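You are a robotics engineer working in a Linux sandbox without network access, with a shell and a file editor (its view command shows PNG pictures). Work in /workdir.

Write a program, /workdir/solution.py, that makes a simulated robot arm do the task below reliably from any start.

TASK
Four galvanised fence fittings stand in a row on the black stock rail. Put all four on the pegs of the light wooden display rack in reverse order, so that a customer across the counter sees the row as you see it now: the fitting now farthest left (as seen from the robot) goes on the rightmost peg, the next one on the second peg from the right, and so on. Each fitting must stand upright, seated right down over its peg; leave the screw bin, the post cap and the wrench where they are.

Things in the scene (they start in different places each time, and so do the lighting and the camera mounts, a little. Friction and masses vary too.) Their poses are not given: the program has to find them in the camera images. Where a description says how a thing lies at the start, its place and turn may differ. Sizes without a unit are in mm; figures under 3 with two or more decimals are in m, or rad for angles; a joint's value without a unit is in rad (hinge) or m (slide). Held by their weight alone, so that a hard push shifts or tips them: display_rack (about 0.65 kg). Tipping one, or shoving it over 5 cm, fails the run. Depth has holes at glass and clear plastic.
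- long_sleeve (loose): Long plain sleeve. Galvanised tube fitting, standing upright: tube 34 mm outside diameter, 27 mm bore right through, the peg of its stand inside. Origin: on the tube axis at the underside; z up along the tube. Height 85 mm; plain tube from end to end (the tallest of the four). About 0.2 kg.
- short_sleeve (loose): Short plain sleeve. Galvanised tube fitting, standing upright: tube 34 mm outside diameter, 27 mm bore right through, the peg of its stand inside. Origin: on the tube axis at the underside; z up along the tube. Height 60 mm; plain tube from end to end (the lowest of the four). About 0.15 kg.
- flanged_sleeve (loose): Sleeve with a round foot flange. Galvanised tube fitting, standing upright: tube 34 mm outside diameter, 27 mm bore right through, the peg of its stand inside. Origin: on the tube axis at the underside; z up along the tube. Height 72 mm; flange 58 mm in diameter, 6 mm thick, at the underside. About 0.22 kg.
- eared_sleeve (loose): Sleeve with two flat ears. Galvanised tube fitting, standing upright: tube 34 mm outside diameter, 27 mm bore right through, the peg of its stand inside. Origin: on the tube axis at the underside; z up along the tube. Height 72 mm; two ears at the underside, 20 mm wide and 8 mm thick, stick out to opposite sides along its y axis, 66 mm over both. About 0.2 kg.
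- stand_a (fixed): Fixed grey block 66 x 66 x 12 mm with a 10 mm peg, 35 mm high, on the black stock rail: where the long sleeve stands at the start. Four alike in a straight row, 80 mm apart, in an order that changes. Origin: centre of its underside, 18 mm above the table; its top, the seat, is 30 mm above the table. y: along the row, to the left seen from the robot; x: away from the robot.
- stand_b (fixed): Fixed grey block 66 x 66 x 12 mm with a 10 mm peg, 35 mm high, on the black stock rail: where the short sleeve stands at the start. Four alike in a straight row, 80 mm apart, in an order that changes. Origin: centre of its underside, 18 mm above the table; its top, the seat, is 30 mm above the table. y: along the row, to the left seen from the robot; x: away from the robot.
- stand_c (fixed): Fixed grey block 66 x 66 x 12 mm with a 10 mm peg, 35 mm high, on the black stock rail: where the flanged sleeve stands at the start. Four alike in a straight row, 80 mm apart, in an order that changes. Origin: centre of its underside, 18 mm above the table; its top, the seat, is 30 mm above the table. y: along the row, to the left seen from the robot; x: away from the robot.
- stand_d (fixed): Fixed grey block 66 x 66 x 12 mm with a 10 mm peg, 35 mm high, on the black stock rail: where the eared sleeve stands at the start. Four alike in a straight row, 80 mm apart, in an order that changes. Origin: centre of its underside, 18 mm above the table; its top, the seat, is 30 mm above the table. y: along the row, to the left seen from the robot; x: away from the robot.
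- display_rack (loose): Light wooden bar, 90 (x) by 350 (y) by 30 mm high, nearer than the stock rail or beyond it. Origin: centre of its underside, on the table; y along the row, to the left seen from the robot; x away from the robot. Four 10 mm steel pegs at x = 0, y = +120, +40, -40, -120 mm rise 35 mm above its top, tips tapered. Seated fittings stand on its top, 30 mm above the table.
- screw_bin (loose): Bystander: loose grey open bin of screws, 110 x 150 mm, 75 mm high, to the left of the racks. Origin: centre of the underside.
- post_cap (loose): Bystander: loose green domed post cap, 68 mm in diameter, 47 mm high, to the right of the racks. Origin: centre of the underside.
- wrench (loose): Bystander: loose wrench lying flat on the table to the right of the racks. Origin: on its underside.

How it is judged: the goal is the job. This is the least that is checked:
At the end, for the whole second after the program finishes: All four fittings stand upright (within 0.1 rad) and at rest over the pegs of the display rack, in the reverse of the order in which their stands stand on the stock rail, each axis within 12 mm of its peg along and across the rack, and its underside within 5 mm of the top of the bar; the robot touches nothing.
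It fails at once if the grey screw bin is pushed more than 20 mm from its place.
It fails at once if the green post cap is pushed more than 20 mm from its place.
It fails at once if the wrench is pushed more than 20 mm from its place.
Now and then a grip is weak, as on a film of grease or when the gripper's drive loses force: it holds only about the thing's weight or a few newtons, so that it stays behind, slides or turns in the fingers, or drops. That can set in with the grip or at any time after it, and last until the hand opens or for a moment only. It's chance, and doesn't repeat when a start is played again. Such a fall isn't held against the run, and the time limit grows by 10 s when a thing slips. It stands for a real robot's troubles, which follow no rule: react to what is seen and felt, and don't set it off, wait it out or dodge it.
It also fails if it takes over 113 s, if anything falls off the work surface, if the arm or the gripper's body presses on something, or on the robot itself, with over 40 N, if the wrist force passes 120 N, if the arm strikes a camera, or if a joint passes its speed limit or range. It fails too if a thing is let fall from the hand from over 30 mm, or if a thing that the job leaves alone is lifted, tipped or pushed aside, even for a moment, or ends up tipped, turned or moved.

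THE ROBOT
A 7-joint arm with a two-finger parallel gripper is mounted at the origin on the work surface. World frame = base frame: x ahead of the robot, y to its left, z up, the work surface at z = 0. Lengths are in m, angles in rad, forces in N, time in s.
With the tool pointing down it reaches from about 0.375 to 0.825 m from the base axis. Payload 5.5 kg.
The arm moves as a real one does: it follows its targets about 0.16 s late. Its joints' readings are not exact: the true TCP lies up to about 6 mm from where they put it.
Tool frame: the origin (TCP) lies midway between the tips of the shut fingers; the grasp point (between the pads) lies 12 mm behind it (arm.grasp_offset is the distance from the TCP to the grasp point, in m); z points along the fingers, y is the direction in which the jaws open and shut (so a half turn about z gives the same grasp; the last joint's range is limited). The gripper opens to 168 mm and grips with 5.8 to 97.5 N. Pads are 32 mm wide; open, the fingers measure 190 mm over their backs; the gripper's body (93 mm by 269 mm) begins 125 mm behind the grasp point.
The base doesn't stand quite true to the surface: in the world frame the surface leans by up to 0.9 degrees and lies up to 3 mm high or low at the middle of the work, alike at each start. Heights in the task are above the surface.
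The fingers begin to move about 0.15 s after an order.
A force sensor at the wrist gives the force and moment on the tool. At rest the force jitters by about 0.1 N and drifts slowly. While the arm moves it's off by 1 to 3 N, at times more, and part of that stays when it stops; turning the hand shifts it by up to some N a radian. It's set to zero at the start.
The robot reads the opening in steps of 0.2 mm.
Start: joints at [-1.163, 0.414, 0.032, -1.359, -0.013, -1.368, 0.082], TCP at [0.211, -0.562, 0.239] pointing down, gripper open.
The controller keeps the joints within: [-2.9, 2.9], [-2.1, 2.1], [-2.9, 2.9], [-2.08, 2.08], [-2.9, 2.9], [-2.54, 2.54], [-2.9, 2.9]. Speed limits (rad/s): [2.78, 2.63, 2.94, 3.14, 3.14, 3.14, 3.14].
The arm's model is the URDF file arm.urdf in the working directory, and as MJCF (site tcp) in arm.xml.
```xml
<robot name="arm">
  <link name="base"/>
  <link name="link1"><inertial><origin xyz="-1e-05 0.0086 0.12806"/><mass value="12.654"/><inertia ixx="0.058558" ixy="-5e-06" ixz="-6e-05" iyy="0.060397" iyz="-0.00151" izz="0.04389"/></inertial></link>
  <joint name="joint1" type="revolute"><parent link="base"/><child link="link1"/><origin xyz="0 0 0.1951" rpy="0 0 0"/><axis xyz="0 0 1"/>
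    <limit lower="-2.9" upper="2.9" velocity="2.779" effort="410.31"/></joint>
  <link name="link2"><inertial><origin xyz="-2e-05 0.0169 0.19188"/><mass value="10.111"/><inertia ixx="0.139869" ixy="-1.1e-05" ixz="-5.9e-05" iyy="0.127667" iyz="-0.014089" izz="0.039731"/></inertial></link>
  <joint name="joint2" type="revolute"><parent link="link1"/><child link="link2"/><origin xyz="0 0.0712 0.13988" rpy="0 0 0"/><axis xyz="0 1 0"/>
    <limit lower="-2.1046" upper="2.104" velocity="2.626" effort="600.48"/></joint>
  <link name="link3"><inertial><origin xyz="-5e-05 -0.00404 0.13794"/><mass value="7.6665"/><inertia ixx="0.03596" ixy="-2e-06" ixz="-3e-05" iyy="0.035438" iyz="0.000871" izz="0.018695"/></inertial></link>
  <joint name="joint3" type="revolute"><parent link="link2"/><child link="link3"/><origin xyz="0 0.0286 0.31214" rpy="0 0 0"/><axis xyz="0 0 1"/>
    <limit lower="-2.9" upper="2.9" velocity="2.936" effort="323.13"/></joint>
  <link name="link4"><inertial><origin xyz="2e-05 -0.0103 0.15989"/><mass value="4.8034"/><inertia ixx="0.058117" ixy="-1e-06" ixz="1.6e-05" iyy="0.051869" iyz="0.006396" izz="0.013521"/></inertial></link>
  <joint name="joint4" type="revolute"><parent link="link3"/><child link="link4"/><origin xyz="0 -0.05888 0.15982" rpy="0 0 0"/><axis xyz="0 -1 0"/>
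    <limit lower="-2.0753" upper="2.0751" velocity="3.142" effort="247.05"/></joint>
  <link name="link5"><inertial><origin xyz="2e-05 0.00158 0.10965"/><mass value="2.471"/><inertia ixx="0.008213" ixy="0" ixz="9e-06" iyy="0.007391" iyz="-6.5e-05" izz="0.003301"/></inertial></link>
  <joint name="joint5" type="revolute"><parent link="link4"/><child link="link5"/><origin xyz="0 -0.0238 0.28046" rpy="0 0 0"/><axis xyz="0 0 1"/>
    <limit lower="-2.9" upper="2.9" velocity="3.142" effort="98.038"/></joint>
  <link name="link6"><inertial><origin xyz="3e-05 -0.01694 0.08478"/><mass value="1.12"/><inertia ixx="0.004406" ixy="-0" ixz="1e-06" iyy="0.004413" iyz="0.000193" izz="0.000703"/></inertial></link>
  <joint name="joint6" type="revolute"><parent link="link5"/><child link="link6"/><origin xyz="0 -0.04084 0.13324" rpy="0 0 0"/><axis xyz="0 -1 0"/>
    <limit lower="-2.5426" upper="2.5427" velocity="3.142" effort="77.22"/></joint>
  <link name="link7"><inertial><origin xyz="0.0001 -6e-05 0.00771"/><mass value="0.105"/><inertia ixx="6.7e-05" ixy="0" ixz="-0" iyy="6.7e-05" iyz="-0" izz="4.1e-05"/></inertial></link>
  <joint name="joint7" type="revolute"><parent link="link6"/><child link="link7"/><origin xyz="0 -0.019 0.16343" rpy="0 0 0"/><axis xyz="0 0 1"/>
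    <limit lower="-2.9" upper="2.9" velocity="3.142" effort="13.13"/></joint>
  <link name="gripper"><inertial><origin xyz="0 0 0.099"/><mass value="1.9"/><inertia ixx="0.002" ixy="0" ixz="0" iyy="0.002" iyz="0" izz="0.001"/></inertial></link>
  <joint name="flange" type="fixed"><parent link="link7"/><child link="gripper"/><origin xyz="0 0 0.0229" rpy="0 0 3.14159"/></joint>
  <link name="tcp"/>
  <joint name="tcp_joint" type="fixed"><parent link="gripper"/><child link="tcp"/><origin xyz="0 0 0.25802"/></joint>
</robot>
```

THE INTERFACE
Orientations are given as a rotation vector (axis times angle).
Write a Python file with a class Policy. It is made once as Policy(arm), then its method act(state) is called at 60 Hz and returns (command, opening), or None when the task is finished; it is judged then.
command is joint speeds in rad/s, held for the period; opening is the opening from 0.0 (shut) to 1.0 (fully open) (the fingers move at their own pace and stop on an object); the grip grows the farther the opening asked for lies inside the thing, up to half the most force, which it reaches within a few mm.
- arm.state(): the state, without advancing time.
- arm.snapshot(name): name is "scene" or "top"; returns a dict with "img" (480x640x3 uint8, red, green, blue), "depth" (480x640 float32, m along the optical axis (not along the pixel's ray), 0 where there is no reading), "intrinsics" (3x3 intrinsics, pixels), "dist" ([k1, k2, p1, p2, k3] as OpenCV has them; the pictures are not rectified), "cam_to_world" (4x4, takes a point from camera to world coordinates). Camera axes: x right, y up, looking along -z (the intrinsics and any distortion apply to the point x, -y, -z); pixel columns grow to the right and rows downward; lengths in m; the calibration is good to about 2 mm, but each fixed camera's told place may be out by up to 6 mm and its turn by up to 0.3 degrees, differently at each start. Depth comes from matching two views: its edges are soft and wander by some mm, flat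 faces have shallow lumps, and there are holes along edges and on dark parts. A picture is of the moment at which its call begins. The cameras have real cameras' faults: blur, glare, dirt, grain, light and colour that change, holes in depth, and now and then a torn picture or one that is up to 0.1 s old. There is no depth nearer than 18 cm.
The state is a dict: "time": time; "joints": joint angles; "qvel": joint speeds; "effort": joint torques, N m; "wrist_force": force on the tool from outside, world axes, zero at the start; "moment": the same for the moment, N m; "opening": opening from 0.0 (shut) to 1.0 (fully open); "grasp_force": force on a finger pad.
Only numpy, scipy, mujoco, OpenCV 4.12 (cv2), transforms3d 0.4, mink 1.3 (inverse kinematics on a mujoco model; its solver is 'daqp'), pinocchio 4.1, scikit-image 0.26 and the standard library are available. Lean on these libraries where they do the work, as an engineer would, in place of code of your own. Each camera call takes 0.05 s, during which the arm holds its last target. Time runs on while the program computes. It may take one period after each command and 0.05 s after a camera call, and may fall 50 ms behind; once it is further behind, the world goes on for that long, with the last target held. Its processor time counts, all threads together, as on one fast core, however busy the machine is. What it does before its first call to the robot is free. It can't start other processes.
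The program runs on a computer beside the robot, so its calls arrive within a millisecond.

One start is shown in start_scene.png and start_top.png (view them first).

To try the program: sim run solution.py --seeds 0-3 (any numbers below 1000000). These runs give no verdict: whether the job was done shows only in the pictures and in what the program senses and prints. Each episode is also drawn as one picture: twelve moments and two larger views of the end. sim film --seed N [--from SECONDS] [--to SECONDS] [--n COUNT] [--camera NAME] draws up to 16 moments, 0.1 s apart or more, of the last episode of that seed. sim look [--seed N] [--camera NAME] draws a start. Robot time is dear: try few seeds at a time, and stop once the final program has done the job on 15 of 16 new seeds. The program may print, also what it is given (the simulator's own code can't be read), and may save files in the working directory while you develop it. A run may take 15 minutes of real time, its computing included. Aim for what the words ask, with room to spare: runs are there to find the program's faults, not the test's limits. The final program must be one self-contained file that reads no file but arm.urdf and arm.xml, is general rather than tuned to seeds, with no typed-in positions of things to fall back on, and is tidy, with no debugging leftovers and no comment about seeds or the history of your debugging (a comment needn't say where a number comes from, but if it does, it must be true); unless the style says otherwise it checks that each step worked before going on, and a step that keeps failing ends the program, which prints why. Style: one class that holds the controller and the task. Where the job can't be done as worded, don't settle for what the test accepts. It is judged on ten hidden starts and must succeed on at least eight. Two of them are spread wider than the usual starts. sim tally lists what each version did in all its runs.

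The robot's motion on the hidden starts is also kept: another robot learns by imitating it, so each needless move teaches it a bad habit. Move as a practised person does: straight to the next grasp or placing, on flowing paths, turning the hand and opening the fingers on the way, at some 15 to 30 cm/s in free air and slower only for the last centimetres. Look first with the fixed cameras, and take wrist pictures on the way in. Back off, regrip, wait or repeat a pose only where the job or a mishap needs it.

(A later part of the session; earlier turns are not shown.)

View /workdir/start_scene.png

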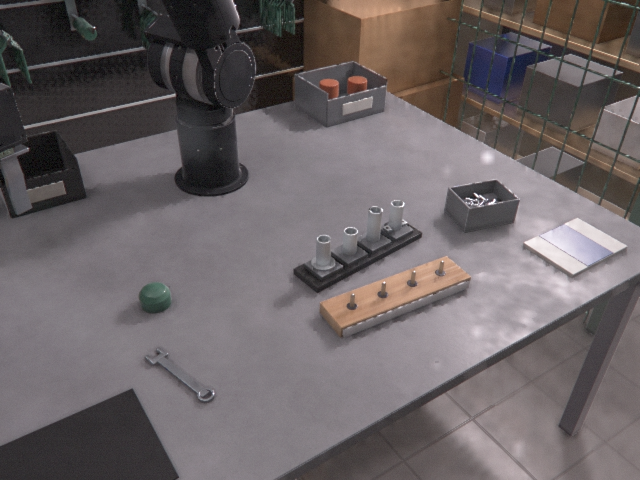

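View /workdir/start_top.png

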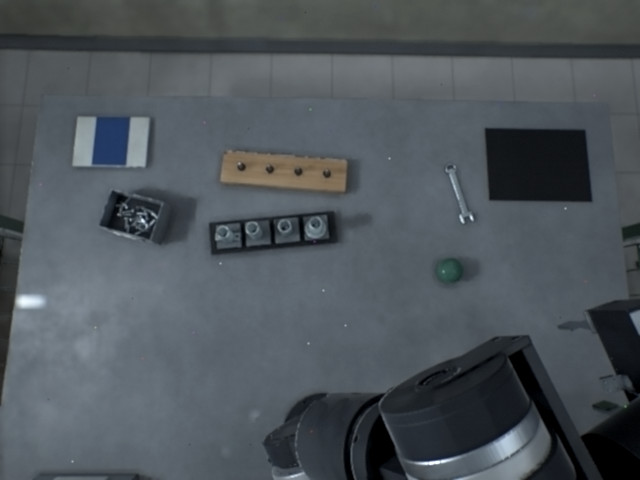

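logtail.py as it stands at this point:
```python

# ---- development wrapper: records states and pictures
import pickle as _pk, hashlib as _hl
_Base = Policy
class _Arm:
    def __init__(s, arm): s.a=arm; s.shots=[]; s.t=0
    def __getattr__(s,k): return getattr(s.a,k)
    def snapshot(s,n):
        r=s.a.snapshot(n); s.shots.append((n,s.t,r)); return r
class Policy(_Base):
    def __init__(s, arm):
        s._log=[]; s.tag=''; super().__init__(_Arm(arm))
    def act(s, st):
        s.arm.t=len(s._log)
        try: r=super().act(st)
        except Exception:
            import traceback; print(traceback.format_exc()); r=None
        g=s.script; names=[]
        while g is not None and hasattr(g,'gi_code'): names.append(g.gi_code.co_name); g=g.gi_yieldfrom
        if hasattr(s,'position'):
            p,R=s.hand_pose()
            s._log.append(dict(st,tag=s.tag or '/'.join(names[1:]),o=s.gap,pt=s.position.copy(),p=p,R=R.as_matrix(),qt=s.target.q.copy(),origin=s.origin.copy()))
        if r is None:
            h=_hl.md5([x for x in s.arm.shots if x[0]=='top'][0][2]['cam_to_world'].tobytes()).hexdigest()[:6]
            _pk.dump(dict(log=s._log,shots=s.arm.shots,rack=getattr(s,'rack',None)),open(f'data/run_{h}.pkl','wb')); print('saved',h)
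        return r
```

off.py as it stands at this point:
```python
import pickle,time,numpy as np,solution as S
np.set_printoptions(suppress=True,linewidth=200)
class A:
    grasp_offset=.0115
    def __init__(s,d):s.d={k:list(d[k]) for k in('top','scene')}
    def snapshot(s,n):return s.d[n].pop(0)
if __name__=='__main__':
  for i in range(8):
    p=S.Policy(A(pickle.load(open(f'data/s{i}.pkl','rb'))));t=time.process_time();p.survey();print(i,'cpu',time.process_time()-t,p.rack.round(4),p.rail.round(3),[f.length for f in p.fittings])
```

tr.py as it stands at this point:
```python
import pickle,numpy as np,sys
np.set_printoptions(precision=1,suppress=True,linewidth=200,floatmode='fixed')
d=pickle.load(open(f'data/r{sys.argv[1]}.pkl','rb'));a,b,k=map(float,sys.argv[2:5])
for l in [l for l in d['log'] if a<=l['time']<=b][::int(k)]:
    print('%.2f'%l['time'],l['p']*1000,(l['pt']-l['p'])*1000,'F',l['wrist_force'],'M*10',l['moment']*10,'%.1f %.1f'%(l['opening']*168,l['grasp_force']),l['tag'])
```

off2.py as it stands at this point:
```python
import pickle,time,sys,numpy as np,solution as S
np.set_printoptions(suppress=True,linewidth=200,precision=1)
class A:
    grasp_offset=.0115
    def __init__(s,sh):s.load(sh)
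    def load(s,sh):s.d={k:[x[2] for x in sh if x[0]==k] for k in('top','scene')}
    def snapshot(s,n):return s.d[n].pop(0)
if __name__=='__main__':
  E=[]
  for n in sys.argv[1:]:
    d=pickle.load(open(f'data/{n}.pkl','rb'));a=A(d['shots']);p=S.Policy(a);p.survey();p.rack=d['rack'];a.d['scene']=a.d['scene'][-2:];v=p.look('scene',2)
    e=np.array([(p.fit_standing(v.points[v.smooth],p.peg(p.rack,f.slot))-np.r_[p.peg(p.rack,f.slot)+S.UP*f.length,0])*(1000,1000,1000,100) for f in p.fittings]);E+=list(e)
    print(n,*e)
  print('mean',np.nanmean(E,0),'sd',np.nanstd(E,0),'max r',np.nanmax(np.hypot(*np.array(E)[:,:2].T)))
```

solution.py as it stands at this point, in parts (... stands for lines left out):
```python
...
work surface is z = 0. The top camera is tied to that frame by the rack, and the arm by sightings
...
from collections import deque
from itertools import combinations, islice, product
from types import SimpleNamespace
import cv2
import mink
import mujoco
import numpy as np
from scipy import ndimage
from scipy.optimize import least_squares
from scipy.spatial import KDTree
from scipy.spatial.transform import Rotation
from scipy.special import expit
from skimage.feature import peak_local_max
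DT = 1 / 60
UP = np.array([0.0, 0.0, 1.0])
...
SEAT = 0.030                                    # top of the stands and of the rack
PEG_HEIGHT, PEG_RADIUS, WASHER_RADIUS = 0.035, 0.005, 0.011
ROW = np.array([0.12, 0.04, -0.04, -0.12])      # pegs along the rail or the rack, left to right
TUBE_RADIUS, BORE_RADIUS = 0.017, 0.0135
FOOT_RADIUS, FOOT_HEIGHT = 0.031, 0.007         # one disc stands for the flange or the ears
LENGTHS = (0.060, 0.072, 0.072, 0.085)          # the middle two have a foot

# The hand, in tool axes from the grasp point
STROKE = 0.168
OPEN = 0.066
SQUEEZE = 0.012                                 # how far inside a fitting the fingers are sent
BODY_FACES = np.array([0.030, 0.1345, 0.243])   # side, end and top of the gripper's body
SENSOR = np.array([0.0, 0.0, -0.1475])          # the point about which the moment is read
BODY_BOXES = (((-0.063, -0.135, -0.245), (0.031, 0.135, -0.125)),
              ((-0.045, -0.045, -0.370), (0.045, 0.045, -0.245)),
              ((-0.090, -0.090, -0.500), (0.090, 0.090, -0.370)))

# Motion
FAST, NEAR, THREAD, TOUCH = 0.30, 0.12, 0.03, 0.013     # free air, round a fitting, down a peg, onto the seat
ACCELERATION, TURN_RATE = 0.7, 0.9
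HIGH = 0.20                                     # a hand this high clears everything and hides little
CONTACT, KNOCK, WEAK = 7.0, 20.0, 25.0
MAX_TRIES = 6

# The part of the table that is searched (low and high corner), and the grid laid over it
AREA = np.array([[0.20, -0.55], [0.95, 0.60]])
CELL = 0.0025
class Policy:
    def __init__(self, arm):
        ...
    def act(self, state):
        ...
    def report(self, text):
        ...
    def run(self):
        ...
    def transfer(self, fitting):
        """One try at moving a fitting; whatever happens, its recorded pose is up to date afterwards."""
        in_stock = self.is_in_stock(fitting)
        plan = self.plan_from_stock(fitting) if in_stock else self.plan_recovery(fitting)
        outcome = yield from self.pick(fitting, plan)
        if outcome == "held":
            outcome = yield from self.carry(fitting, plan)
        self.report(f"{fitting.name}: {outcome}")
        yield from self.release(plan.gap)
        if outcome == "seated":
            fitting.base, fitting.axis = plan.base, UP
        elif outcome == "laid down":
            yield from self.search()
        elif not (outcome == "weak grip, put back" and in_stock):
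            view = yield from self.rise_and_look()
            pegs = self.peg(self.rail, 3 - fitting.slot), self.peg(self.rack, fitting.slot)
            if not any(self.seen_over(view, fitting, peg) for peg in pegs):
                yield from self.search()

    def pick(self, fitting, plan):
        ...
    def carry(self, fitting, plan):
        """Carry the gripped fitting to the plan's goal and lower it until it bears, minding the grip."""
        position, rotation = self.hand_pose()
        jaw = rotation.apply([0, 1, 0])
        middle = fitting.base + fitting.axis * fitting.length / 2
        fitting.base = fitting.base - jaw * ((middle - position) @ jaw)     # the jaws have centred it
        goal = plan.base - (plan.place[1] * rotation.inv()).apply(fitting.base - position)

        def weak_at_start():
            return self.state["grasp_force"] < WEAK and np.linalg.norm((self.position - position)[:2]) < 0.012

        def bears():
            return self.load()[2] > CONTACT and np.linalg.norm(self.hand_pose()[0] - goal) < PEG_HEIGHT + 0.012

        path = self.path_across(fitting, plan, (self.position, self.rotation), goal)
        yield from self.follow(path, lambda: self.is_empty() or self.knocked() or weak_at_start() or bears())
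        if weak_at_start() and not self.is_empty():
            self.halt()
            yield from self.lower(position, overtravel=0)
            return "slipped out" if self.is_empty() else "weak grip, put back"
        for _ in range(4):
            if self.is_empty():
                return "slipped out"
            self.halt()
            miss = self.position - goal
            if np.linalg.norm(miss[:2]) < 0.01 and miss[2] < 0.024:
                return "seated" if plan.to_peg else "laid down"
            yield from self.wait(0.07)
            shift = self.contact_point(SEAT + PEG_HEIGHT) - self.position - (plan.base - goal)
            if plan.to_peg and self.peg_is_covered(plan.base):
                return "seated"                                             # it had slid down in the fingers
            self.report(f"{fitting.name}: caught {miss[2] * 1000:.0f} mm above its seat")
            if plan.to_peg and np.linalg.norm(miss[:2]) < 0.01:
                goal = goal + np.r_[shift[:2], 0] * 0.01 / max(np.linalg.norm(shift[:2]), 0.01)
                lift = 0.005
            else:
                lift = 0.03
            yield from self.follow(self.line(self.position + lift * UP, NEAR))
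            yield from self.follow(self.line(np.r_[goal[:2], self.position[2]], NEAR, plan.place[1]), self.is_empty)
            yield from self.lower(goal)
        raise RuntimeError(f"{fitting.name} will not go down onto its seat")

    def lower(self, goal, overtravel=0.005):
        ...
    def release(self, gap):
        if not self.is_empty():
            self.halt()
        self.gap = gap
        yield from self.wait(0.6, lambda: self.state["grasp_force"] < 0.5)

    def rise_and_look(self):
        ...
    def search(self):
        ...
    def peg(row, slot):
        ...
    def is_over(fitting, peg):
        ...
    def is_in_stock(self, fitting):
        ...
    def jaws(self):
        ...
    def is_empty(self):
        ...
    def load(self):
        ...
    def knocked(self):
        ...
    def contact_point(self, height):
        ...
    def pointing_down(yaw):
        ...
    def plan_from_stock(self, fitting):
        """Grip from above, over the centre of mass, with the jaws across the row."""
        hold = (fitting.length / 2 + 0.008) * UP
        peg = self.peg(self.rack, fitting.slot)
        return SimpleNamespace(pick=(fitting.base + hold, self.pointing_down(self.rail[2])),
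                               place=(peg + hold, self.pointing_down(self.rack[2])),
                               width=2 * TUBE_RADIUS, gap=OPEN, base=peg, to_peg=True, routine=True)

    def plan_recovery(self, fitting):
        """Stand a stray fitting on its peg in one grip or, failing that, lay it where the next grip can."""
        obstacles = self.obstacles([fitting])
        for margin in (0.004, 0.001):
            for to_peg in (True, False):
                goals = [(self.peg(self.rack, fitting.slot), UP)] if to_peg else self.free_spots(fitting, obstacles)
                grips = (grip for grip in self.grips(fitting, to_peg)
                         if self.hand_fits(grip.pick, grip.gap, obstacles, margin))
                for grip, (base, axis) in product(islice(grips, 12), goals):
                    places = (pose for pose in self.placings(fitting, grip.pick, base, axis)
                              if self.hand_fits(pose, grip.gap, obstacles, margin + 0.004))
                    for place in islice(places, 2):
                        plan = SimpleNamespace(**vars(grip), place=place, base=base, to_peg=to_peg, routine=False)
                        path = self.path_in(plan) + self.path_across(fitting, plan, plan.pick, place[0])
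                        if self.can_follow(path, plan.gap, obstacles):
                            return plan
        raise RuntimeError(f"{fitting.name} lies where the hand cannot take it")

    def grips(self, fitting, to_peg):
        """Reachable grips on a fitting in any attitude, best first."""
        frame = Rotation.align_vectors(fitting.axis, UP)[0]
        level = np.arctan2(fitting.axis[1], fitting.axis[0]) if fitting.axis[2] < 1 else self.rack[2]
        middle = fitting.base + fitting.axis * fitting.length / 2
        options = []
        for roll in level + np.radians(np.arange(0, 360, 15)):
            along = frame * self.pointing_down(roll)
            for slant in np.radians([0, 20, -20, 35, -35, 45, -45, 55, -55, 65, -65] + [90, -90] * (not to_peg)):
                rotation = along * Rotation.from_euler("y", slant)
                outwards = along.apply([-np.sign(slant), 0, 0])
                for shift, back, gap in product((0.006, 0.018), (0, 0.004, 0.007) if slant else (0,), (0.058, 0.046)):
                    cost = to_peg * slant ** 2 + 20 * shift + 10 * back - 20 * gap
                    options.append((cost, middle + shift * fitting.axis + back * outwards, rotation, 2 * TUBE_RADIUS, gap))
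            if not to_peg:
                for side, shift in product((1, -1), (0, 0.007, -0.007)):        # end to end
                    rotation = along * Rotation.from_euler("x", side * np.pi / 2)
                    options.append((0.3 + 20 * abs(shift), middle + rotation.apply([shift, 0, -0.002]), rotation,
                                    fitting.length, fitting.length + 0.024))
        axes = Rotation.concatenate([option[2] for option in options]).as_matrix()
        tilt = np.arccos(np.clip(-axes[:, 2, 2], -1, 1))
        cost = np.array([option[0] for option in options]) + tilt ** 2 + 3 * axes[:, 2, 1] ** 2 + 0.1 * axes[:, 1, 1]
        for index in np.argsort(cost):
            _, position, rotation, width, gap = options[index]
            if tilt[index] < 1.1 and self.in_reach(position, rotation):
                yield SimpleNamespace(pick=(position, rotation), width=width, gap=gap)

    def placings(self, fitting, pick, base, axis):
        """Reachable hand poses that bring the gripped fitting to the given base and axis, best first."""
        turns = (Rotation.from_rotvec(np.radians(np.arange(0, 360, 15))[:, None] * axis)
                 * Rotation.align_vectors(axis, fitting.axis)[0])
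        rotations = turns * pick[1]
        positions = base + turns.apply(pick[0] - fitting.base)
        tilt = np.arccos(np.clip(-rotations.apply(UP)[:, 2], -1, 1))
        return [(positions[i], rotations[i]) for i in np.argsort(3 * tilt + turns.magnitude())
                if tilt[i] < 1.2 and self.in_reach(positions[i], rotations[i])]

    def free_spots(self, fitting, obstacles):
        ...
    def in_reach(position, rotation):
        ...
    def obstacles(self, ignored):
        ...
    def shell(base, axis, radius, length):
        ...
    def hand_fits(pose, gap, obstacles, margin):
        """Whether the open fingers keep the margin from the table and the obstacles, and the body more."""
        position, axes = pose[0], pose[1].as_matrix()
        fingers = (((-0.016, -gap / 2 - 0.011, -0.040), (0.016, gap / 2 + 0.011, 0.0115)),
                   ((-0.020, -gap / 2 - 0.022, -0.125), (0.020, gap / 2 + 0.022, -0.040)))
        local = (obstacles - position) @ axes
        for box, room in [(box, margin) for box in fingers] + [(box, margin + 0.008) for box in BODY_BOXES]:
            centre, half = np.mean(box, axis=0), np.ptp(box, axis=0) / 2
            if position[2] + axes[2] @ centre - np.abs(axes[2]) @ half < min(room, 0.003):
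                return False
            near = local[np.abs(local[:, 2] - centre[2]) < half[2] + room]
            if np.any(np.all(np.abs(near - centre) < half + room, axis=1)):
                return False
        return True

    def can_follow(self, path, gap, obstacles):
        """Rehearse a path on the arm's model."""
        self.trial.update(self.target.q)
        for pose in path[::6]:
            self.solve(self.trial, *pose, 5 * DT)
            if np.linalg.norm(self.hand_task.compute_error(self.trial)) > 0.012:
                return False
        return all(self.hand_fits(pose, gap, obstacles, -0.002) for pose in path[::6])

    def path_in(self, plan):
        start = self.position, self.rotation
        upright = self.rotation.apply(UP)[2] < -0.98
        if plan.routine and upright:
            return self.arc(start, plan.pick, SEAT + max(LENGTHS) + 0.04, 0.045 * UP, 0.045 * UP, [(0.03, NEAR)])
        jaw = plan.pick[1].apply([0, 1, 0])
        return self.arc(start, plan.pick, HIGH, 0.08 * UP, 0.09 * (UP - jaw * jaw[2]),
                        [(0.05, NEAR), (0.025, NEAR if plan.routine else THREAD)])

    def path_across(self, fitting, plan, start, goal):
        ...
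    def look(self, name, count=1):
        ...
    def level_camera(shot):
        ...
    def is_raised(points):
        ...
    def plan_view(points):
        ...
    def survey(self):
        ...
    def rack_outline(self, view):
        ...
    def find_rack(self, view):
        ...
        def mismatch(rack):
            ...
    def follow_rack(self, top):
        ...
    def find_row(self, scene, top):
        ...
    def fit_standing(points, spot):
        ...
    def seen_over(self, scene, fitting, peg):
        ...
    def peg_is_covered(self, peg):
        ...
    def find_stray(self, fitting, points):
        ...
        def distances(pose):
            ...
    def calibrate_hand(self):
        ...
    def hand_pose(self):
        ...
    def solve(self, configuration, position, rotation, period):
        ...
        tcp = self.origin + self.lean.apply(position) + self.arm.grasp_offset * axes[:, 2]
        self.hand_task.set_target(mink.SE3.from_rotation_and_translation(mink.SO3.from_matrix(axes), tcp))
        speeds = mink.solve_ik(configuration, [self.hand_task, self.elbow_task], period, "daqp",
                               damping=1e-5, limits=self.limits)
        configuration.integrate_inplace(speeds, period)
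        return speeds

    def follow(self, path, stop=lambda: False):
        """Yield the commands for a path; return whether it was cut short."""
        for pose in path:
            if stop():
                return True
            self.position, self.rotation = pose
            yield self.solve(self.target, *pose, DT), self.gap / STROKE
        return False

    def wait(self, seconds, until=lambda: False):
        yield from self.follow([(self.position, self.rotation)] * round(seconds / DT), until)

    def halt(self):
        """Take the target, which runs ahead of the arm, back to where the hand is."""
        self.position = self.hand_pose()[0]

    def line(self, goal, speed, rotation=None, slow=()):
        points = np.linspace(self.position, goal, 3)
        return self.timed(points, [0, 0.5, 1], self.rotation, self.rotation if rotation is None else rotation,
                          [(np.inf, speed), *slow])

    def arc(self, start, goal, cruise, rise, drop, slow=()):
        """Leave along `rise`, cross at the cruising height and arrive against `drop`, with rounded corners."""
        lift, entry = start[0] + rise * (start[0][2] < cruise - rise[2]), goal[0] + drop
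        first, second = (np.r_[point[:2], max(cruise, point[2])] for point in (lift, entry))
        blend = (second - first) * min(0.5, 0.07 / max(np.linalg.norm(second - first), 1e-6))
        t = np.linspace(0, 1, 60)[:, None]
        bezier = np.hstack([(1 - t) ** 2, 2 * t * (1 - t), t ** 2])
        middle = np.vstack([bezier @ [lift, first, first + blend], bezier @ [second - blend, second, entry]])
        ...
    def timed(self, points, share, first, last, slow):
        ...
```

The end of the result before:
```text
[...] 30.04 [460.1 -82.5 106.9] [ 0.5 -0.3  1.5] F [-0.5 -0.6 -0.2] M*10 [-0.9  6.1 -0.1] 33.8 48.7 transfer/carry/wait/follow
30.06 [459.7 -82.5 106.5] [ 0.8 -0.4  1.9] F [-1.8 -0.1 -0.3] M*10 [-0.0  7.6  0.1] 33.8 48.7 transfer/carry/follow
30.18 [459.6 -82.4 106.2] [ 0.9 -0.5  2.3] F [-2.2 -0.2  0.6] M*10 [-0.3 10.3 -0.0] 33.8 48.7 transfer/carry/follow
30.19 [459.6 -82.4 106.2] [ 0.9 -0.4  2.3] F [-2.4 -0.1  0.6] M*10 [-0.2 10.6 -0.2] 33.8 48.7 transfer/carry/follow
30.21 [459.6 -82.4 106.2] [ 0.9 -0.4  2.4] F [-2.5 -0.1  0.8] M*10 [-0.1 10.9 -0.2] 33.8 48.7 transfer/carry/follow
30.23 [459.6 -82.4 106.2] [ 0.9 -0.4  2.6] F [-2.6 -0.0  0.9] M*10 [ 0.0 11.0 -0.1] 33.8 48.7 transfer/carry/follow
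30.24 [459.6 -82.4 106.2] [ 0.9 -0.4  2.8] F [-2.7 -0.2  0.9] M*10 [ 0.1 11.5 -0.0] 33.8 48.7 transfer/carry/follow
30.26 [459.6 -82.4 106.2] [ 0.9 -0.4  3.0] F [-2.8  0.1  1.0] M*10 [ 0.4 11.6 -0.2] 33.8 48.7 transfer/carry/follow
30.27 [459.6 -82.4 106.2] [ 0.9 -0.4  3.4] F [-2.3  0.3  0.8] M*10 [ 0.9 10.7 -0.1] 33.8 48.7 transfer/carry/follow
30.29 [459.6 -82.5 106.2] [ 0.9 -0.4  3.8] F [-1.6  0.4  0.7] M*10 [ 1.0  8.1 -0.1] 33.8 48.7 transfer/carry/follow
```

```bash
cd /workdir; rm data/run_* data/r[0-4].pkl data/probe.pkl; cat > ed.py <<'E'
class Ed:
    def __enter__(s): s.s=open('solution.py').read(); return s
    def __exit__(s,t,*a):
        if t is None: open('solution.py','w').write(s.s)
    def rep(s,a,b):
        assert s.s.count(a)==1,(s.s.count(a),a); s.s=s.s.replace(a,b)
    def between(s,a,b,new):
        i=s.s.index(a);j=s.s.index(b,i);s.s=s.s[:i]+new+s.s[j:]
E
python - <<'E'
from ed import Ed
with Ed() as e:
    e.rep("SENSOR = np.array([0.0, 0.0, -0.1475])          # the point about which the moment is read","SENSOR = np.array([0.0, 0.0, -0.269])           # the moment is read about the last joint's origin")
    e.rep('''        if weak_at_start() and not self.is_empty():
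            self.halt()
            yield from self.lower(position, overtravel=0)
            return "slipped out" if self.is_empty() else "weak grip, put back"
        for _ in range(4):
            if self.is_empty():
                return "slipped out"
            self.halt()
            miss = self.position - goal
            if np.linalg.norm(miss[:2]) < 0.01 and miss[2] < 0.024:
                return "seated" if plan.to_peg else "laid down"
            yield from self.wait(0.07)
            shift = self.contact_point(SEAT + PEG_HEIGHT) - self.position - (plan.base - goal)
            if plan.to_peg and self.peg_is_covered(plan.base):
                return "seated"                                             # it had slid down in the fingers
''','''        if weak_at_start() and not self.is_empty():
            yield from self.wait(0.1, self.is_empty)
            yield from self.lower(position, overtravel=0)
            return "slipped out" if self.is_empty() else "weak grip, put back"
        for catches in range(4):
            if self.is_empty():
                return "slipped out"
            miss = self.position - goal
            if np.linalg.norm(miss[:2]) < 0.01 and miss[2] < 0.024:
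                return "laid down" if not plan.to_peg else "set down" if catches or miss[2] > 0.005 else "seated"
            yield from self.wait(DT)
            shift = self.contact_point(SEAT + PEG_HEIGHT) - self.position - hang
            if plan.to_peg and self.peg_is_covered(plan.base):
                return "set down"                                           # it had slid down in the fingers
''')
    e.rep('''        goal = plan.base - (plan.place[1] * rotation.inv()).apply(fitting.base - position)
''','''        hang = (plan.place[1] * rotation.inv()).apply(fitting.base - position)
        goal = plan.base - hang
''')
    e.rep('''        if not self.is_empty():
            self.halt()
        self.gap = gap
''','''        self.gap = gap
''')
    e.rep('''        if outcome == "seated":
''','''        if outcome == "seated" and in_stock:
''')
    e.between("    def follow(self","    def line(",'''    def follow(self, path, stop=lambda: False):
        """Yield the commands for a path; return whether it was cut short."""
        step = np.zeros(3)
        for position, rotation in path:
            if stop():
                yield from self.brake(step)
                return True
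            step = position - self.position
            self.position, self.rotation = position, rotation
            yield self.solve(self.target, position, rotation, DT), self.gap / STROKE
        return False

    def brake(self, step):
        """Run out smoothly; but on contact take the target, which leads the arm, back to the hand."""
        if np.linalg.norm(self.load()[:3]) > CONTACT:
            self.position = self.hand_pose()[0]
            return
        shares = np.linspace(1, 0, int(np.linalg.norm(step) / (BRAKING * DT ** 2)) + 1, endpoint=False)[1:]
        yield from self.follow([(self.position + share * step, self.rotation) for share in np.cumsum(shares)])

    def wait(self, seconds, until=lambda: False):
        yield from self.follow([(self.position, self.rotation)] * round(seconds / DT), until)

''')
    e.rep("ACCELERATION, TURN_RATE = 0.7, 0.9","ACCELERATION, BRAKING, TURN_RATE = 0.7, 2.5, 1.0")
    e.between("    def plan_recovery","    def placings",'''    def plan_recovery(self, fitting):
        """Stand a stray fitting on its peg in one grip or, failing that, lay it where the next grip can."""
        obstacles = self.obstacles([fitting])
        for margin, to_peg in product((0.003, -0.001), (True, False)):
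            goals = [(self.peg(self.rack, fitting.slot), UP)] if to_peg else self.free_spots(fitting, obstacles)
            for plan in islice(self.grips(fitting, to_peg, obstacles, margin), 10):
                joints = self.rehearse(self.target.q, self.path_in(plan), plan.gap, obstacles)
                if joints is None:
                    continue
                for plan.base, axis in goals:
                    places = (pose for pose in self.placings(fitting, plan.pick, plan.base, axis)
                              if self.hand_fits(pose, plan.gap, obstacles, 0.006))
                    for plan.place in islice(places, 0, 8, 2):
                        path = self.path_across(fitting, plan, plan.pick, plan.place[0])
                        if self.rehearse(joints, path, plan.width, obstacles) is not None:
                            return plan
        raise RuntimeError(f"{fitting.name} lies where the hand cannot take it")

    def grips(self, fitting, to_peg, obstacles, margin):
        """Clear grips on a fitting in any attitude, best first: across the tube, or end to end if it is only shifted."""
        heading = np.arctan2(fitting.axis[1], fitting.axis[0]) if abs(fitting.axis[2]) < 1 else self.rack[2]
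        leans = [(0, slant) for slant in (0, 25, -25, 45, -45, 60, -60)]
        if not to_peg:
            leans += [(0, 90), (0, -90), (90, 0), (-90, 0)]
        angles = np.radians([(roll, *lean) for roll in range(0, 360, 15) for lean in leans])
        rotations = (Rotation.align_vectors(fitting.axis, UP)[0] * self.pointing_down(heading)
                     * Rotation.from_euler("ZXY", angles))
        axes = rotations.as_matrix()
        tilt = np.arccos(np.clip(-axes[:, 2, 2], -1, 1))
        cost = tilt ** 2 + to_peg * angles[:, 2] ** 2 + 4 * axes[:, 2, 1] ** 2 + 0.1 * (angles[:, 1] ** 2 + axes[:, 1, 1])
        middle = fitting.base + fitting.axis * fitting.length / 2
        for index in np.argsort(cost):
            (_, endwise, slant), rotation = angles[index], rotations[index]
            if tilt[index] > 1.15 or not self.in_reach(middle, rotation):
                continue
            outwards = np.cross(fitting.axis, np.cross(fitting.axis, axes[index, :, 2]))
            outwards /= max(np.linalg.norm(outwards), 0.1)
            width = fitting.length if endwise else 2 * TUBE_RADIUS
            shifts = np.outer((0, 0.007, -0.007), axes[index, :, 0]) if endwise else np.outer((0.006, 0.018), fitting.axis)
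            for room, shift, back in product((0.024, 0.012), shifts, (0, 0.004, 0.007)):
                pick = middle + shift + back * outwards, rotation
                if self.hand_fits(pick, width + room, obstacles, margin):
                    yield SimpleNamespace(pick=pick, width=width, gap=width + room, to_peg=to_peg, routine=False)
                    break

''')
    e.between("    def can_follow","    def path_in",'''    def rehearse(self, joints, path, gap, obstacles):
        """Try a path on the arm's model; return the joint angles at its end, or None if it cannot be followed."""
        self.trial.update(joints)
        for pose in path[::6]:
            self.solve(self.trial, *pose, 5 * DT)
            if np.linalg.norm(self.hand_task.compute_error(self.trial)) > 0.012:
                return None
        return self.trial.q if all(self.hand_fits(pose, gap, obstacles, -0.004) for pose in path[::8]) else None

''')
    e.rep("< min(room, 0.003):","< min(room + 0.003, 0.003):")
E
cat > logtail.py <<'E'

# ---- development wrapper: records states and pictures
import pickle as _pk, hashlib as _hl, os as _os
_Base = Policy
class _Arm:
    def __init__(s, arm): s.a=arm; s.shots=[]; s.t=0; s.dir=None; s.n=0
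    def __getattr__(s,k): return getattr(s.a,k)
    def snapshot(s,n):
        r=s.a.snapshot(n)
        if not s.dir:
            h=_hl.md5(r['cam_to_world'].tobytes()).hexdigest()[:6]; s.dir=f'data/run_{h}'; _os.makedirs(s.dir,exist_ok=True); print('LOGID',h); s.shots.append((n,0,r)); s.f=open(s.dir+'/log','wb')
        _pk.dump((n,s.t,r),open(f'{s.dir}/shot{s.n:03d}','wb')); s.n+=1; return r
class Policy(_Base):
    def __init__(s, arm): super().__init__(_Arm(arm))
    def calibrate_hand(s):
        a=s.position.copy(); super().calibrate_hand(); s._cal=getattr(s,'_cal',[])+[np.round((s.position-a)*min(s.hand_sightings,3)*1000,1)]
    def act(s, st):
        s.arm.t=st['time']
        try: r=super().act(st)
        except Exception:
            import traceback; print(traceback.format_exc()); r=None
        g=s.script; names=[]
        while g is not None and hasattr(g,'gi_code'): names.append(g.gi_code.co_name); g=g.gi_yieldfrom
        if hasattr(s,'position'):
            p,R=s.hand_pose()
            _pk.dump(dict(st,tag='/'.join(names[1:]),o=s.gap,pt=s.position.copy(),p=p,R=R.as_matrix(),qt=s.target.q.copy(),rack=s.rack),s.arm.f); s.arm.f.flush()
        if r is None: print('hand',*getattr(s,'_cal',[]))
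        return r
E
cat > dev.sh <<'E'
#!/bin/bash
cat solution.py $2 logtail.py > dev.py
sim run dev.py --seeds $1 > /tmp/out.txt; grep -v LOGID /tmp/out.txt | sed 's/peaks (.*limit)//'
awk '/^seed [0-9]+:/{s=$2;sub(":","",s)} /^ *LOGID/{system("rm -rf data/r"s"; mv data/run_"$2" data/r"s)}' /tmp/out.txt
(echo "== $1 $2"; cat /tmp/out.txt) >> data/all_out.txt
E
cat > ld.py <<'E'
import pickle,glob
def load(n,shots=True):
    L=[];f=open(f'data/r{n}/log','rb')
    try:
        while 1:L.append(pickle.load(f))
    except Exception:pass
    return dict(log=L,rack=L[-1]['rack'],shots=[pickle.load(open(x,'rb')) for x in sorted(glob.glob(f'data/r{n}/shot*'))] if shots else [])
E
sed -i "s/d=pickle.load(open(f'data\/r{sys.argv\[1\]}.pkl','rb'))/import ld;d=ld.load(sys.argv[1],False)/" tr.py
sed -i "s/d=pickle.load(open(f'data\/{n}.pkl','rb'))/import ld;d=ld.load(n)/" off2.py
cat > plan_test.py <<'E'
import pickle,time,sys,collections,numpy as np,solution as S
from off import A
from multiprocessing import Pool
np.set_printoptions(precision=2,suppress=True,linewidth=200)
def job(i):
    d=pickle.load(open(f'data/s{i}.pkl','rb'));p=S.Policy(A(d));p.state=d['state'];p.survey();p.target.update(p.state['joints']);p.position,p.rotation=p.hand_pose()
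    rng=np.random.default_rng(i);b0=[f.base.copy() for f in p.fittings];out=[];why=collections.Counter()
    reh=p.rehearse
    def r2(*a):
        q=reh(*a)
        if q is None:
            lim=np.where(np.abs(p.trial.q)>p.trial.model.jnt_range[:,1]-.15)[0]+1
            why['coll' if np.linalg.norm(p.hand_task.compute_error(p.trial))<.012 else f'lim{lim}' if len(lim) else 'sing6' if abs(p.trial.q[5])<.4 else 'straight' if abs(p.trial.q[3])<.5 else 'speed']+=1
        else: why['ok']+=1
        return q
    p.rehearse=r2
    while len(out)<12:
        k=rng.integers(4);order=[3,0,2,1]
        for n,j in enumerate(order):
            f=p.fittings[j];f.axis=S.UP;f.base=p.peg(p.rack,f.slot) if n<k else b0[j]
        f=p.fittings[order[k]];a=rng.uniform(0,6.28);f.axis=np.array([np.cos(a),np.sin(a),0]);c=np.r_[(p.rack+p.rail)[:2]/2+rng.uniform(-1,1,2)*(.22,.3),.017];f.base=c-f.axis*f.length/2
        if S.KDTree(p.obstacles([f])[:,:2]).query(np.linspace(f.base+.015*f.axis,f.base+f.axis*(f.length-.015),5)[:,:2])[0].min()<.017:continue
        res=[];t=time.process_time();ax=f.axis
        for _ in range(3):
            try:pl=p.plan_recovery(f)
            except RuntimeError:res.append('FAIL');break
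            res.append('peg' if pl.to_peg else 'lay')
            if pl.to_peg:break
            f.axis=(pl.place[1]*pl.pick[1].inv()).apply(f.axis);f.base=np.r_[pl.base[:2],.017]
        out.append(('+'.join(res),time.process_time()-t))
        if res[-1]!='peg':print(i,k,c,ax,res,f.base,f.axis)
    return out,why
if __name__=='__main__':
    R=Pool(4).map(job,range(8));o=sum([r[0] for r in R],[]);print(collections.Counter(x[0] for x in o),np.percentile([x[1] for x in o],[50,90,100]),sum([r[1] for r in R],collections.Counter()))
E
export OMP_NUM_THREADS=1 OPENBLAS_NUM_THREADS=1; time python plan_test.py
```

```text
2 3 [ 0.68 -0.24  0.02] [-0.3   0.95  0.  ] ['lay', 'lay', 'lay'] [ 0.52 -0.3   0.02] [ 0.43  0.9  -0.  ]
2 1 [0.58 0.22 0.02] [-0.99 -0.1   0.  ] ['lay', 'lay', 'lay'] [0.56 0.17 0.02] [-0.35  0.94  0.  ]
2 3 [ 0.41 -0.23  0.02] [-0.99 -0.14  0.  ] ['lay', 'lay', 'lay'] [ 0.54 -0.21  0.02] [-0.43 -0.9   0.  ]
2 2 [0.52 0.24 0.02] [-0.3  -0.95  0.  ] ['lay', 'lay', 'lay'] [0.53 0.24 0.02] [ 0.35 -0.94  0.  ]
2 0 [ 0.68 -0.24  0.02] [0.99 0.12 0.  ] ['lay', 'lay', 'lay'] [ 0.53 -0.29  0.02] [0.43 0.9  0.  ]
2 0 [0.53 0.08 0.02] [-0.95  0.31  0.  ] ['lay', 'lay', 'lay'] [ 0.54 -0.23  0.02] [-0.43 -0.9   0.  ]
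2 0 [0.34 0.29 0.02] [0.77 0.64 0.  ] ['lay', 'lay', 'lay'] [0.55 0.18 0.02] [-0.35  0.94  0.  ]
2 1 [ 0.55 -0.29  0.02] [-0.67  0.75  0.  ] ['lay', 'lay', 'lay'] [ 0.52 -0.29  0.02] [ 0.43  0.9  -0.  ]
2 1 [0.34 0.29 0.02] [ 0.27 -0.96  0.  ] ['lay', 'lay', 'lay'] [0.53 0.24 0.02] [ 0.35 -0.94  0.  ]
4 2 [0.55 0.33 0.02] [ 0.69 -0.72  0.  ] ['lay', 'lay', 'lay'] [ 0.52 -0.2   0.02] [-0.41 -0.91  0.  ]
4 1 [0.69 0.34 0.02] [-0.78  0.63  0.  ] ['lay', 'lay', 'lay'] [ 0.5  -0.26  0.02] [0.41 0.91 0.  ]
4 0 [ 0.53 -0.17  0.02] [0.08 1.   0.  ] ['lay', 'lay', 'lay'] [ 0.49 -0.27  0.02] [ 0.41  0.91 -0.  ]
4 2 [0.36 0.19 0.02] [-0.99  0.12  0.  ] ['lay', 'lay', 'lay'] [ 0.5  -0.26  0.02] [0.41 0.91 0.  ]
4 0 [ 0.35 -0.13  0.02] [-0.85 -0.53  0.  ] ['lay', 'lay', 'lay'] [ 0.53 -0.19  0.02] [-0.41 -0.91  0.  ]
4 3 [ 0.52 -0.15  0.02] [-0.69 -0.73  0.  ] ['lay', 'lay', 'lay'] [ 0.53 -0.2   0.02] [-0.41 -0.91  0.  ]
4 0 [0.74 0.21 0.02] [ 0.49 -0.87  0.  ] ['lay', 'lay', 'lay'] [ 0.53 -0.19  0.02] [-0.41 -0.91  0.  ]
4 3 [0.61 0.39 0.02] [0.99 0.12 0.  ] ['lay', 'lay', 'lay'] [ 0.5  -0.26  0.02] [ 0.41  0.91 -0.  ]
4 0 [0.36 0.16 0.02] [-0.03 -1.    0.  ] ['lay', 'lay', 'lay'] [ 0.53 -0.19  0.02] [-0.41 -0.91  0.  ]
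4 3 [ 0.7  -0.13  0.02] [-0.05  1.    0.  ] ['lay', 'lay', 'lay'] [ 0.5  -0.26  0.02] [0.41 0.91 0.  ]
4 0 [0.63 0.36 0.02] [-0.32 -0.95  0.  ] ['lay', 'lay', 'lay'] [ 0.53 -0.19  0.02] [-0.41 -0.91 -0.  ]
3 2 [ 0.51 -0.26  0.02] [-0.33 -0.94  0.  ] ['lay', 'lay', 'lay'] [ 0.49 -0.18  0.02] [-0.41 -0.91  0.  ]
3 0 [0.52 0.28 0.02] [-0.3   0.95  0.  ] ['lay', 'lay', 'lay'] [0.49 0.27 0.02] [-0.54  0.84 -0.  ]
3 0 [ 0.79 -0.13  0.02] [-0.53 -0.84  0.  ] ['lay', 'lay', 'lay'] [ 0.63 -0.2   0.02] [-0.35 -0.94 -0.  ]
3 2 [ 0.65 -0.14  0.02] [-0.81  0.59  0.  ] ['lay', 'lay', 'lay'] [ 0.61 -0.26  0.02] [0.35 0.94 0.  ]
3 2 [0.8  0.12 0.02] [0.49 0.87 0.  ] ['lay', 'lay', 'lay'] [0.49 0.28 0.02] [-0.54  0.84  0.  ]
3 1 [ 0.76 -0.18  0.02] [0.23 0.97 0.  ] ['lay', 'lay', 'lay'] [ 0.6  -0.27  0.02] [0.35 0.94 0.  ]
3 0 [0.6  0.25 0.02] [-0.29  0.96  0.  ] ['lay', 'lay', 'lay'] [0.49 0.27 0.02] [-0.54  0.84  0.  ]
3 0 [0.59 0.06 0.02] [0.71 0.71 0.  ] ['lay', 'lay', 'lay'] [0.49 0.27 0.02] [-0.54  0.84  0.  ]
3 1 [ 0.55 -0.25  0.02] [ 0.15 -0.99  0.  ] ['lay', 'lay', 'lay'] [ 0.49 -0.17  0.02] [-0.41 -0.91 -0.  ]
3 2 [ 0.78 -0.02  0.02] [-0.73  0.68  0.  ] ['FAIL'] [ 0.8  -0.04  0.02] [-0.73  0.68  0.  ]
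3 0 [ 0.59 -0.2   0.02] [-0.58  0.82  0.  ] ['lay', 'lay', 'lay'] [ 0.61 -0.27  0.02] [0.35 0.94 0.  ]
3 3 [ 0.82 -0.17  0.02] [ 0.75 -0.66  0.  ] ['lay', 'lay', 'lay'] [ 0.63 -0.2   0.02] [-0.35 -0.94  0.  ]
7 2 [ 0.75 -0.21  0.02] [-0.31  0.95  0.  ] ['lay', 'lay', 'lay'] [ 0.48 -0.21  0.02] [ 0.32  0.95 -0.  ]
7 1 [0.8  0.26 0.02] [-0.94 -0.33  0.  ] ['lay', 'lay', 'lay'] [0.6  0.23 0.02] [-0.41  0.91  0.  ]
7 3 [ 0.38 -0.19  0.02] [-0.76 -0.65  0.  ] ['lay', 'lay', 'lay'] [ 0.5  -0.13  0.02] [-0.32 -0.95 -0.  ]
7 3 [ 0.5  -0.13  0.02] [-0.76  0.65  0.  ] ['lay', 'lay', 'lay'] [ 0.48 -0.2   0.02] [ 0.32  0.95 -0.  ]
7 2 [0.73 0.35 0.02] [0.68 0.74 0.  ] ['lay', 'lay', 'lay'] [0.6  0.22 0.02] [-0.41  0.91  0.  ]
7 3 [ 0.61 -0.11  0.02] [ 0.9  -0.44  0.  ] ['lay', 'lay', 'lay'] [ 0.5  -0.13  0.02] [-0.32 -0.95  0.  ]
7 3 [ 0.47 -0.19  0.02] [-0.85  0.53  0.  ] ['lay', 'lay', 'lay'] [ 0.48 -0.2   0.02] [0.32 0.95 0.  ]
7 3 [0.37 0.01 0.02] [ 0.01 -1.    0.  ] ['lay', 'lay', 'lay'] [ 0.5  -0.13  0.02] [-0.32 -0.95 -0.  ]
7 0 [0.59 0.31 0.02] [-0.9   0.44  0.  ] ['FAIL'] [0.63 0.29 0.02] [-0.9   0.44  0.  ]
7 1 [0.7  0.33 0.02] [-0.99 -0.12  0.  ] ['lay', 'lay', 'lay'] [0.6  0.23 0.02] [-0.41  0.91  0.  ]
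7 0 [0.42 0.03 0.02] [ 0.37 -0.93  0.  ] ['lay', 'lay', 'lay'] [ 0.5  -0.13  0.02] [-0.32 -0.95  0.  ]
7 1 [0.41 0.15 0.02] [ 0.53 -0.85  0.  ] ['FAIL'] [0.4  0.17 0.02] [ 0.53 -0.85  0.  ]
1 1 [0.43 0.36 0.02] [ 0.95 -0.31  0.  ] ['lay', 'lay', 'lay'] [ 0.47 -0.23  0.02] [0.38 0.92 0.  ]
1 1 [0.38 0.25 0.02] [-0.95 -0.3   0.  ] ['lay', 'lay', 'lay'] [ 0.47 -0.23  0.02] [0.38 0.92 0.  ]
1 0 [0.79 0.37 0.02] [-1.    0.09  0.  ] ['lay', 'lay', 'lay'] [ 0.47 -0.23  0.02] [0.38 0.92 0.  ]
1 1 [ 0.6  -0.04  0.02] [-0.16 -0.99  0.  ] ['lay', 'lay', 'lay'] [ 0.49 -0.17  0.02] [-0.38 -0.92  0.  ]
1 2 [ 0.59 -0.14  0.02] [ 0.98 -0.19  0.  ] ['lay', 'lay', 'lay'] [ 0.47 -0.23  0.02] [0.38 0.92 0.  ]
1 3 [ 0.45 -0.16  0.02] [ 0.32 -0.95  0.  ] ['lay', 'lay', 'lay'] [ 0.5  -0.16  0.02] [-0.38 -0.92 -0.  ]
1 3 [0.37 0.18 0.02] [-0.15  0.99  0.  ] ['lay', 'lay', 'lay'] [ 0.46 -0.24  0.02] [ 0.38  0.92 -0.  ]
1 2 [0.72 0.37 0.02] [-0.64 -0.77  0.  ] ['lay', 'lay', 'lay'] [ 0.49 -0.16  0.02] [-0.38 -0.92 -0.  ]
1 1 [ 0.48 -0.16  0.02] [0.04 1.   0.  ] ['lay', 'lay', 'lay'] [ 0.47 -0.23  0.02] [0.38 0.92 0.  ]
1 2 [ 0.46 -0.13  0.02] [-1.    0.07  0.  ] ['lay', 'lay', 'lay'] [ 0.49 -0.16  0.02] [-0.38 -0.92  0.  ]
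1 2 [ 0.37 -0.02  0.02] [ 0.83 -0.56  0.  ] ['lay', 'lay', 'lay'] [ 0.49 -0.16  0.02] [-0.38 -0.92 -0.  ]
1 0 [ 0.44 -0.09  0.02] [0.96 0.28 0.  ] ['lay', 'lay', 'lay'] [ 0.47 -0.23  0.02] [0.38 0.92 0.  ]
6 1 [0.36 0.37 0.02] [ 0.59 -0.81  0.  ] ['lay', 'lay', 'lay'] [ 0.64 -0.15  0.02] [-0.3  -0.96  0.  ]
6 2 [ 0.37 -0.09  0.02] [ 0.22 -0.98  0.  ] ['lay', 'lay', 'lay'] [ 0.64 -0.16  0.02] [-0.3  -0.96 -0.  ]
6 0 [0.4  0.3  0.02] [-0.97 -0.25  0.  ] ['lay', 'lay', 'lay'] [ 0.64 -0.16  0.02] [-0.3  -0.96  0.  ]
6 1 [0.72 0.32 0.02] [ 0.67 -0.75  0.  ] ['lay', 'lay', 'lay'] [ 0.64 -0.15  0.02] [-0.3  -0.96  0.  ]
6 3 [0.59 0.31 0.02] [-0.87  0.49  0.  ] ['lay', 'lay', 'lay'] [ 0.62 -0.22  0.02] [ 0.3   0.96 -0.  ]
6 3 [ 0.58 -0.1   0.02] [-0.8  0.6  0. ] ['lay', 'lay', 'lay'] [ 0.62 -0.22  0.02] [0.3  0.96 0.  ]
6 2 [ 0.72 -0.18  0.02] [ 1.   -0.04  0.  ] ['lay', 'lay', 'lay'] [ 0.62 -0.23  0.02] [0.3  0.96 0.  ]
6 2 [ 0.59 -0.12  0.02] [-0.99  0.15  0.  ] ['lay', 'lay', 'lay'] [ 0.64 -0.16  0.02] [-0.3  -0.96  0.  ]
6 3 [0.39 0.22 0.02] [0.26 0.97 0.  ] ['lay', 'lay', 'lay'] [ 0.62 -0.22  0.02] [0.3  0.96 0.  ]
6 3 [0.77 0.02 0.02] [0.31 0.95 0.  ] ['lay', 'lay', 'lay'] [ 0.62 -0.22  0.02] [0.3  0.96 0.  ]
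6 3 [ 0.48 -0.15  0.02] [0.39 0.92 0.  ] ['lay', 'lay', 'lay'] [ 0.62 -0.22  0.02] [0.3  0.96 0.  ]
6 3 [0.61 0.37 0.02] [0.71 0.71 0.  ] ['lay', 'lay', 'lay'] [ 0.62 -0.22  0.02] [0.3  0.96 0.  ]
0 3 [ 0.39 -0.18  0.02] [-0.12  0.99  0.  ] ['lay', 'lay', 'lay'] [ 0.47 -0.23  0.02] [ 0.38  0.92 -0.  ]
0 2 [0.77 0.17 0.02] [ 0.38 -0.92  0.  ] ['lay', 'lay', 'lay'] [ 0.49 -0.17  0.02] [-0.38 -0.92  0.  ]
0 2 [ 0.75 -0.17  0.02] [1.   0.02 0.  ] ['lay', 'lay', 'lay'] [ 0.47 -0.23  0.02] [0.38 0.92 0.  ]
0 2 [ 0.56 -0.17  0.02] [-0.31  0.95  0.  ] ['lay', 'lay', 'lay'] [ 0.47 -0.23  0.02] [0.38 0.92 0.  ]
0 0 [0.81 0.4  0.02] [-0.74  0.67  0.  ] ['lay', 'lay', 'lay'] [ 0.47 -0.23  0.02] [0.38 0.92 0.  ]
0 3 [ 0.47 -0.16  0.02] [ 0.28 -0.96  0.  ] ['lay', 'lay', 'lay'] [ 0.49 -0.16  0.02] [-0.38 -0.92 -0.  ]
0 1 [ 0.46 -0.13  0.02] [-0.82  0.57  0.  ] ['lay', 'lay', 'lay'] [ 0.46 -0.24  0.02] [ 0.38  0.92 -0.  ]
0 0 [0.68 0.37 0.02] [-0.1 -1.   0. ] ['lay', 'lay', 'lay'] [ 0.49 -0.16  0.02] [-0.38 -0.92 -0.  ]
0 2 [0.75 0.4  0.02] [1.   0.09 0.  ] ['lay', 'lay', 'lay'] [ 0.47 -0.23  0.02] [0.38 0.92 0.  ]
0 2 [0.4  0.32 0.02] [ 0.9  -0.43  0.  ] ['lay', 'lay', 'lay'] [0.46 0.33 0.02] [ 0.54 -0.84  0.  ]
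5 0 [0.51 0.22 0.02] [0.1 1.  0. ] ['lay', 'lay', 'lay'] [0.61 0.12 0.02] [-0.27  0.96  0.  ]
5 3 [ 0.35 -0.03  0.02] [-0.45 -0.89  0.  ] ['lay', 'lay', 'lay'] [0.59 0.2  0.02] [ 0.27 -0.96  0.  ]
5 3 [0.35 0.05 0.02] [ 0.73 -0.69  0.  ] ['lay', 'lay', 'lay'] [0.59 0.2  0.02] [ 0.27 -0.96  0.  ]
5 1 [0.42 0.18 0.02] [ 0.68 -0.73  0.  ] ['lay', 'lay', 'lay'] [0.59 0.2  0.02] [ 0.27 -0.96 -0.  ]
5 2 [ 0.46 -0.27  0.02] [ 0.34 -0.94  0.  ] ['lay', 'lay', 'lay'] [ 0.5  -0.26  0.02] [-0.51 -0.86 -0.  ]
5 1 [0.73 0.23 0.02] [-0.76 -0.65  0.  ] ['lay', 'lay', 'lay'] [0.59 0.2  0.02] [ 0.27 -0.96  0.  ]
5 2 [0.39 0.07 0.02] [ 0.36 -0.93  0.  ] ['lay', 'lay', 'lay'] [0.59 0.19 0.02] [ 0.27 -0.96 -0.  ]
5 2 [0.46 0.23 0.02] [ 0.89 -0.46  0.  ] ['lay', 'lay', 'lay'] [0.59 0.19 0.02] [ 0.27 -0.96  0.  ]
5 3 [ 0.68 -0.27  0.02] [0.38 0.92 0.  ] ['lay', 'lay', 'lay'] [ 0.46 -0.32  0.02] [0.51 0.86 0.  ]
5 2 [0.47 0.2  0.02] [0.34 0.94 0.  ] ['lay', 'lay', 'lay'] [0.61 0.14 0.02] [-0.27  0.96 -0.  ]
5 2 [ 0.38 -0.23  0.02] [0.97 0.24 0.  ] ['lay', 'lay', 'lay'] [ 0.46 -0.31  0.02] [0.51 0.86 0.  ]
5 2 [0.66 0.2  0.02] [-0.43 -0.9   0.  ] ['lay', 'lay', 'lay'] [0.59 0.19 0.02] [ 0.27 -0.96  0.  ]
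Counter({'lay+lay+lay': 87, 'peg': 6, 'FAIL': 3}) [0.39 0.49 0.61] Counter({'ok': 1201, 'speed': 75, 'lim[4]': 33, 'straight': 5, 'lim[7]': 1})

real	0m11.132s
user	0m40.302s
sys	0m0.335s
```

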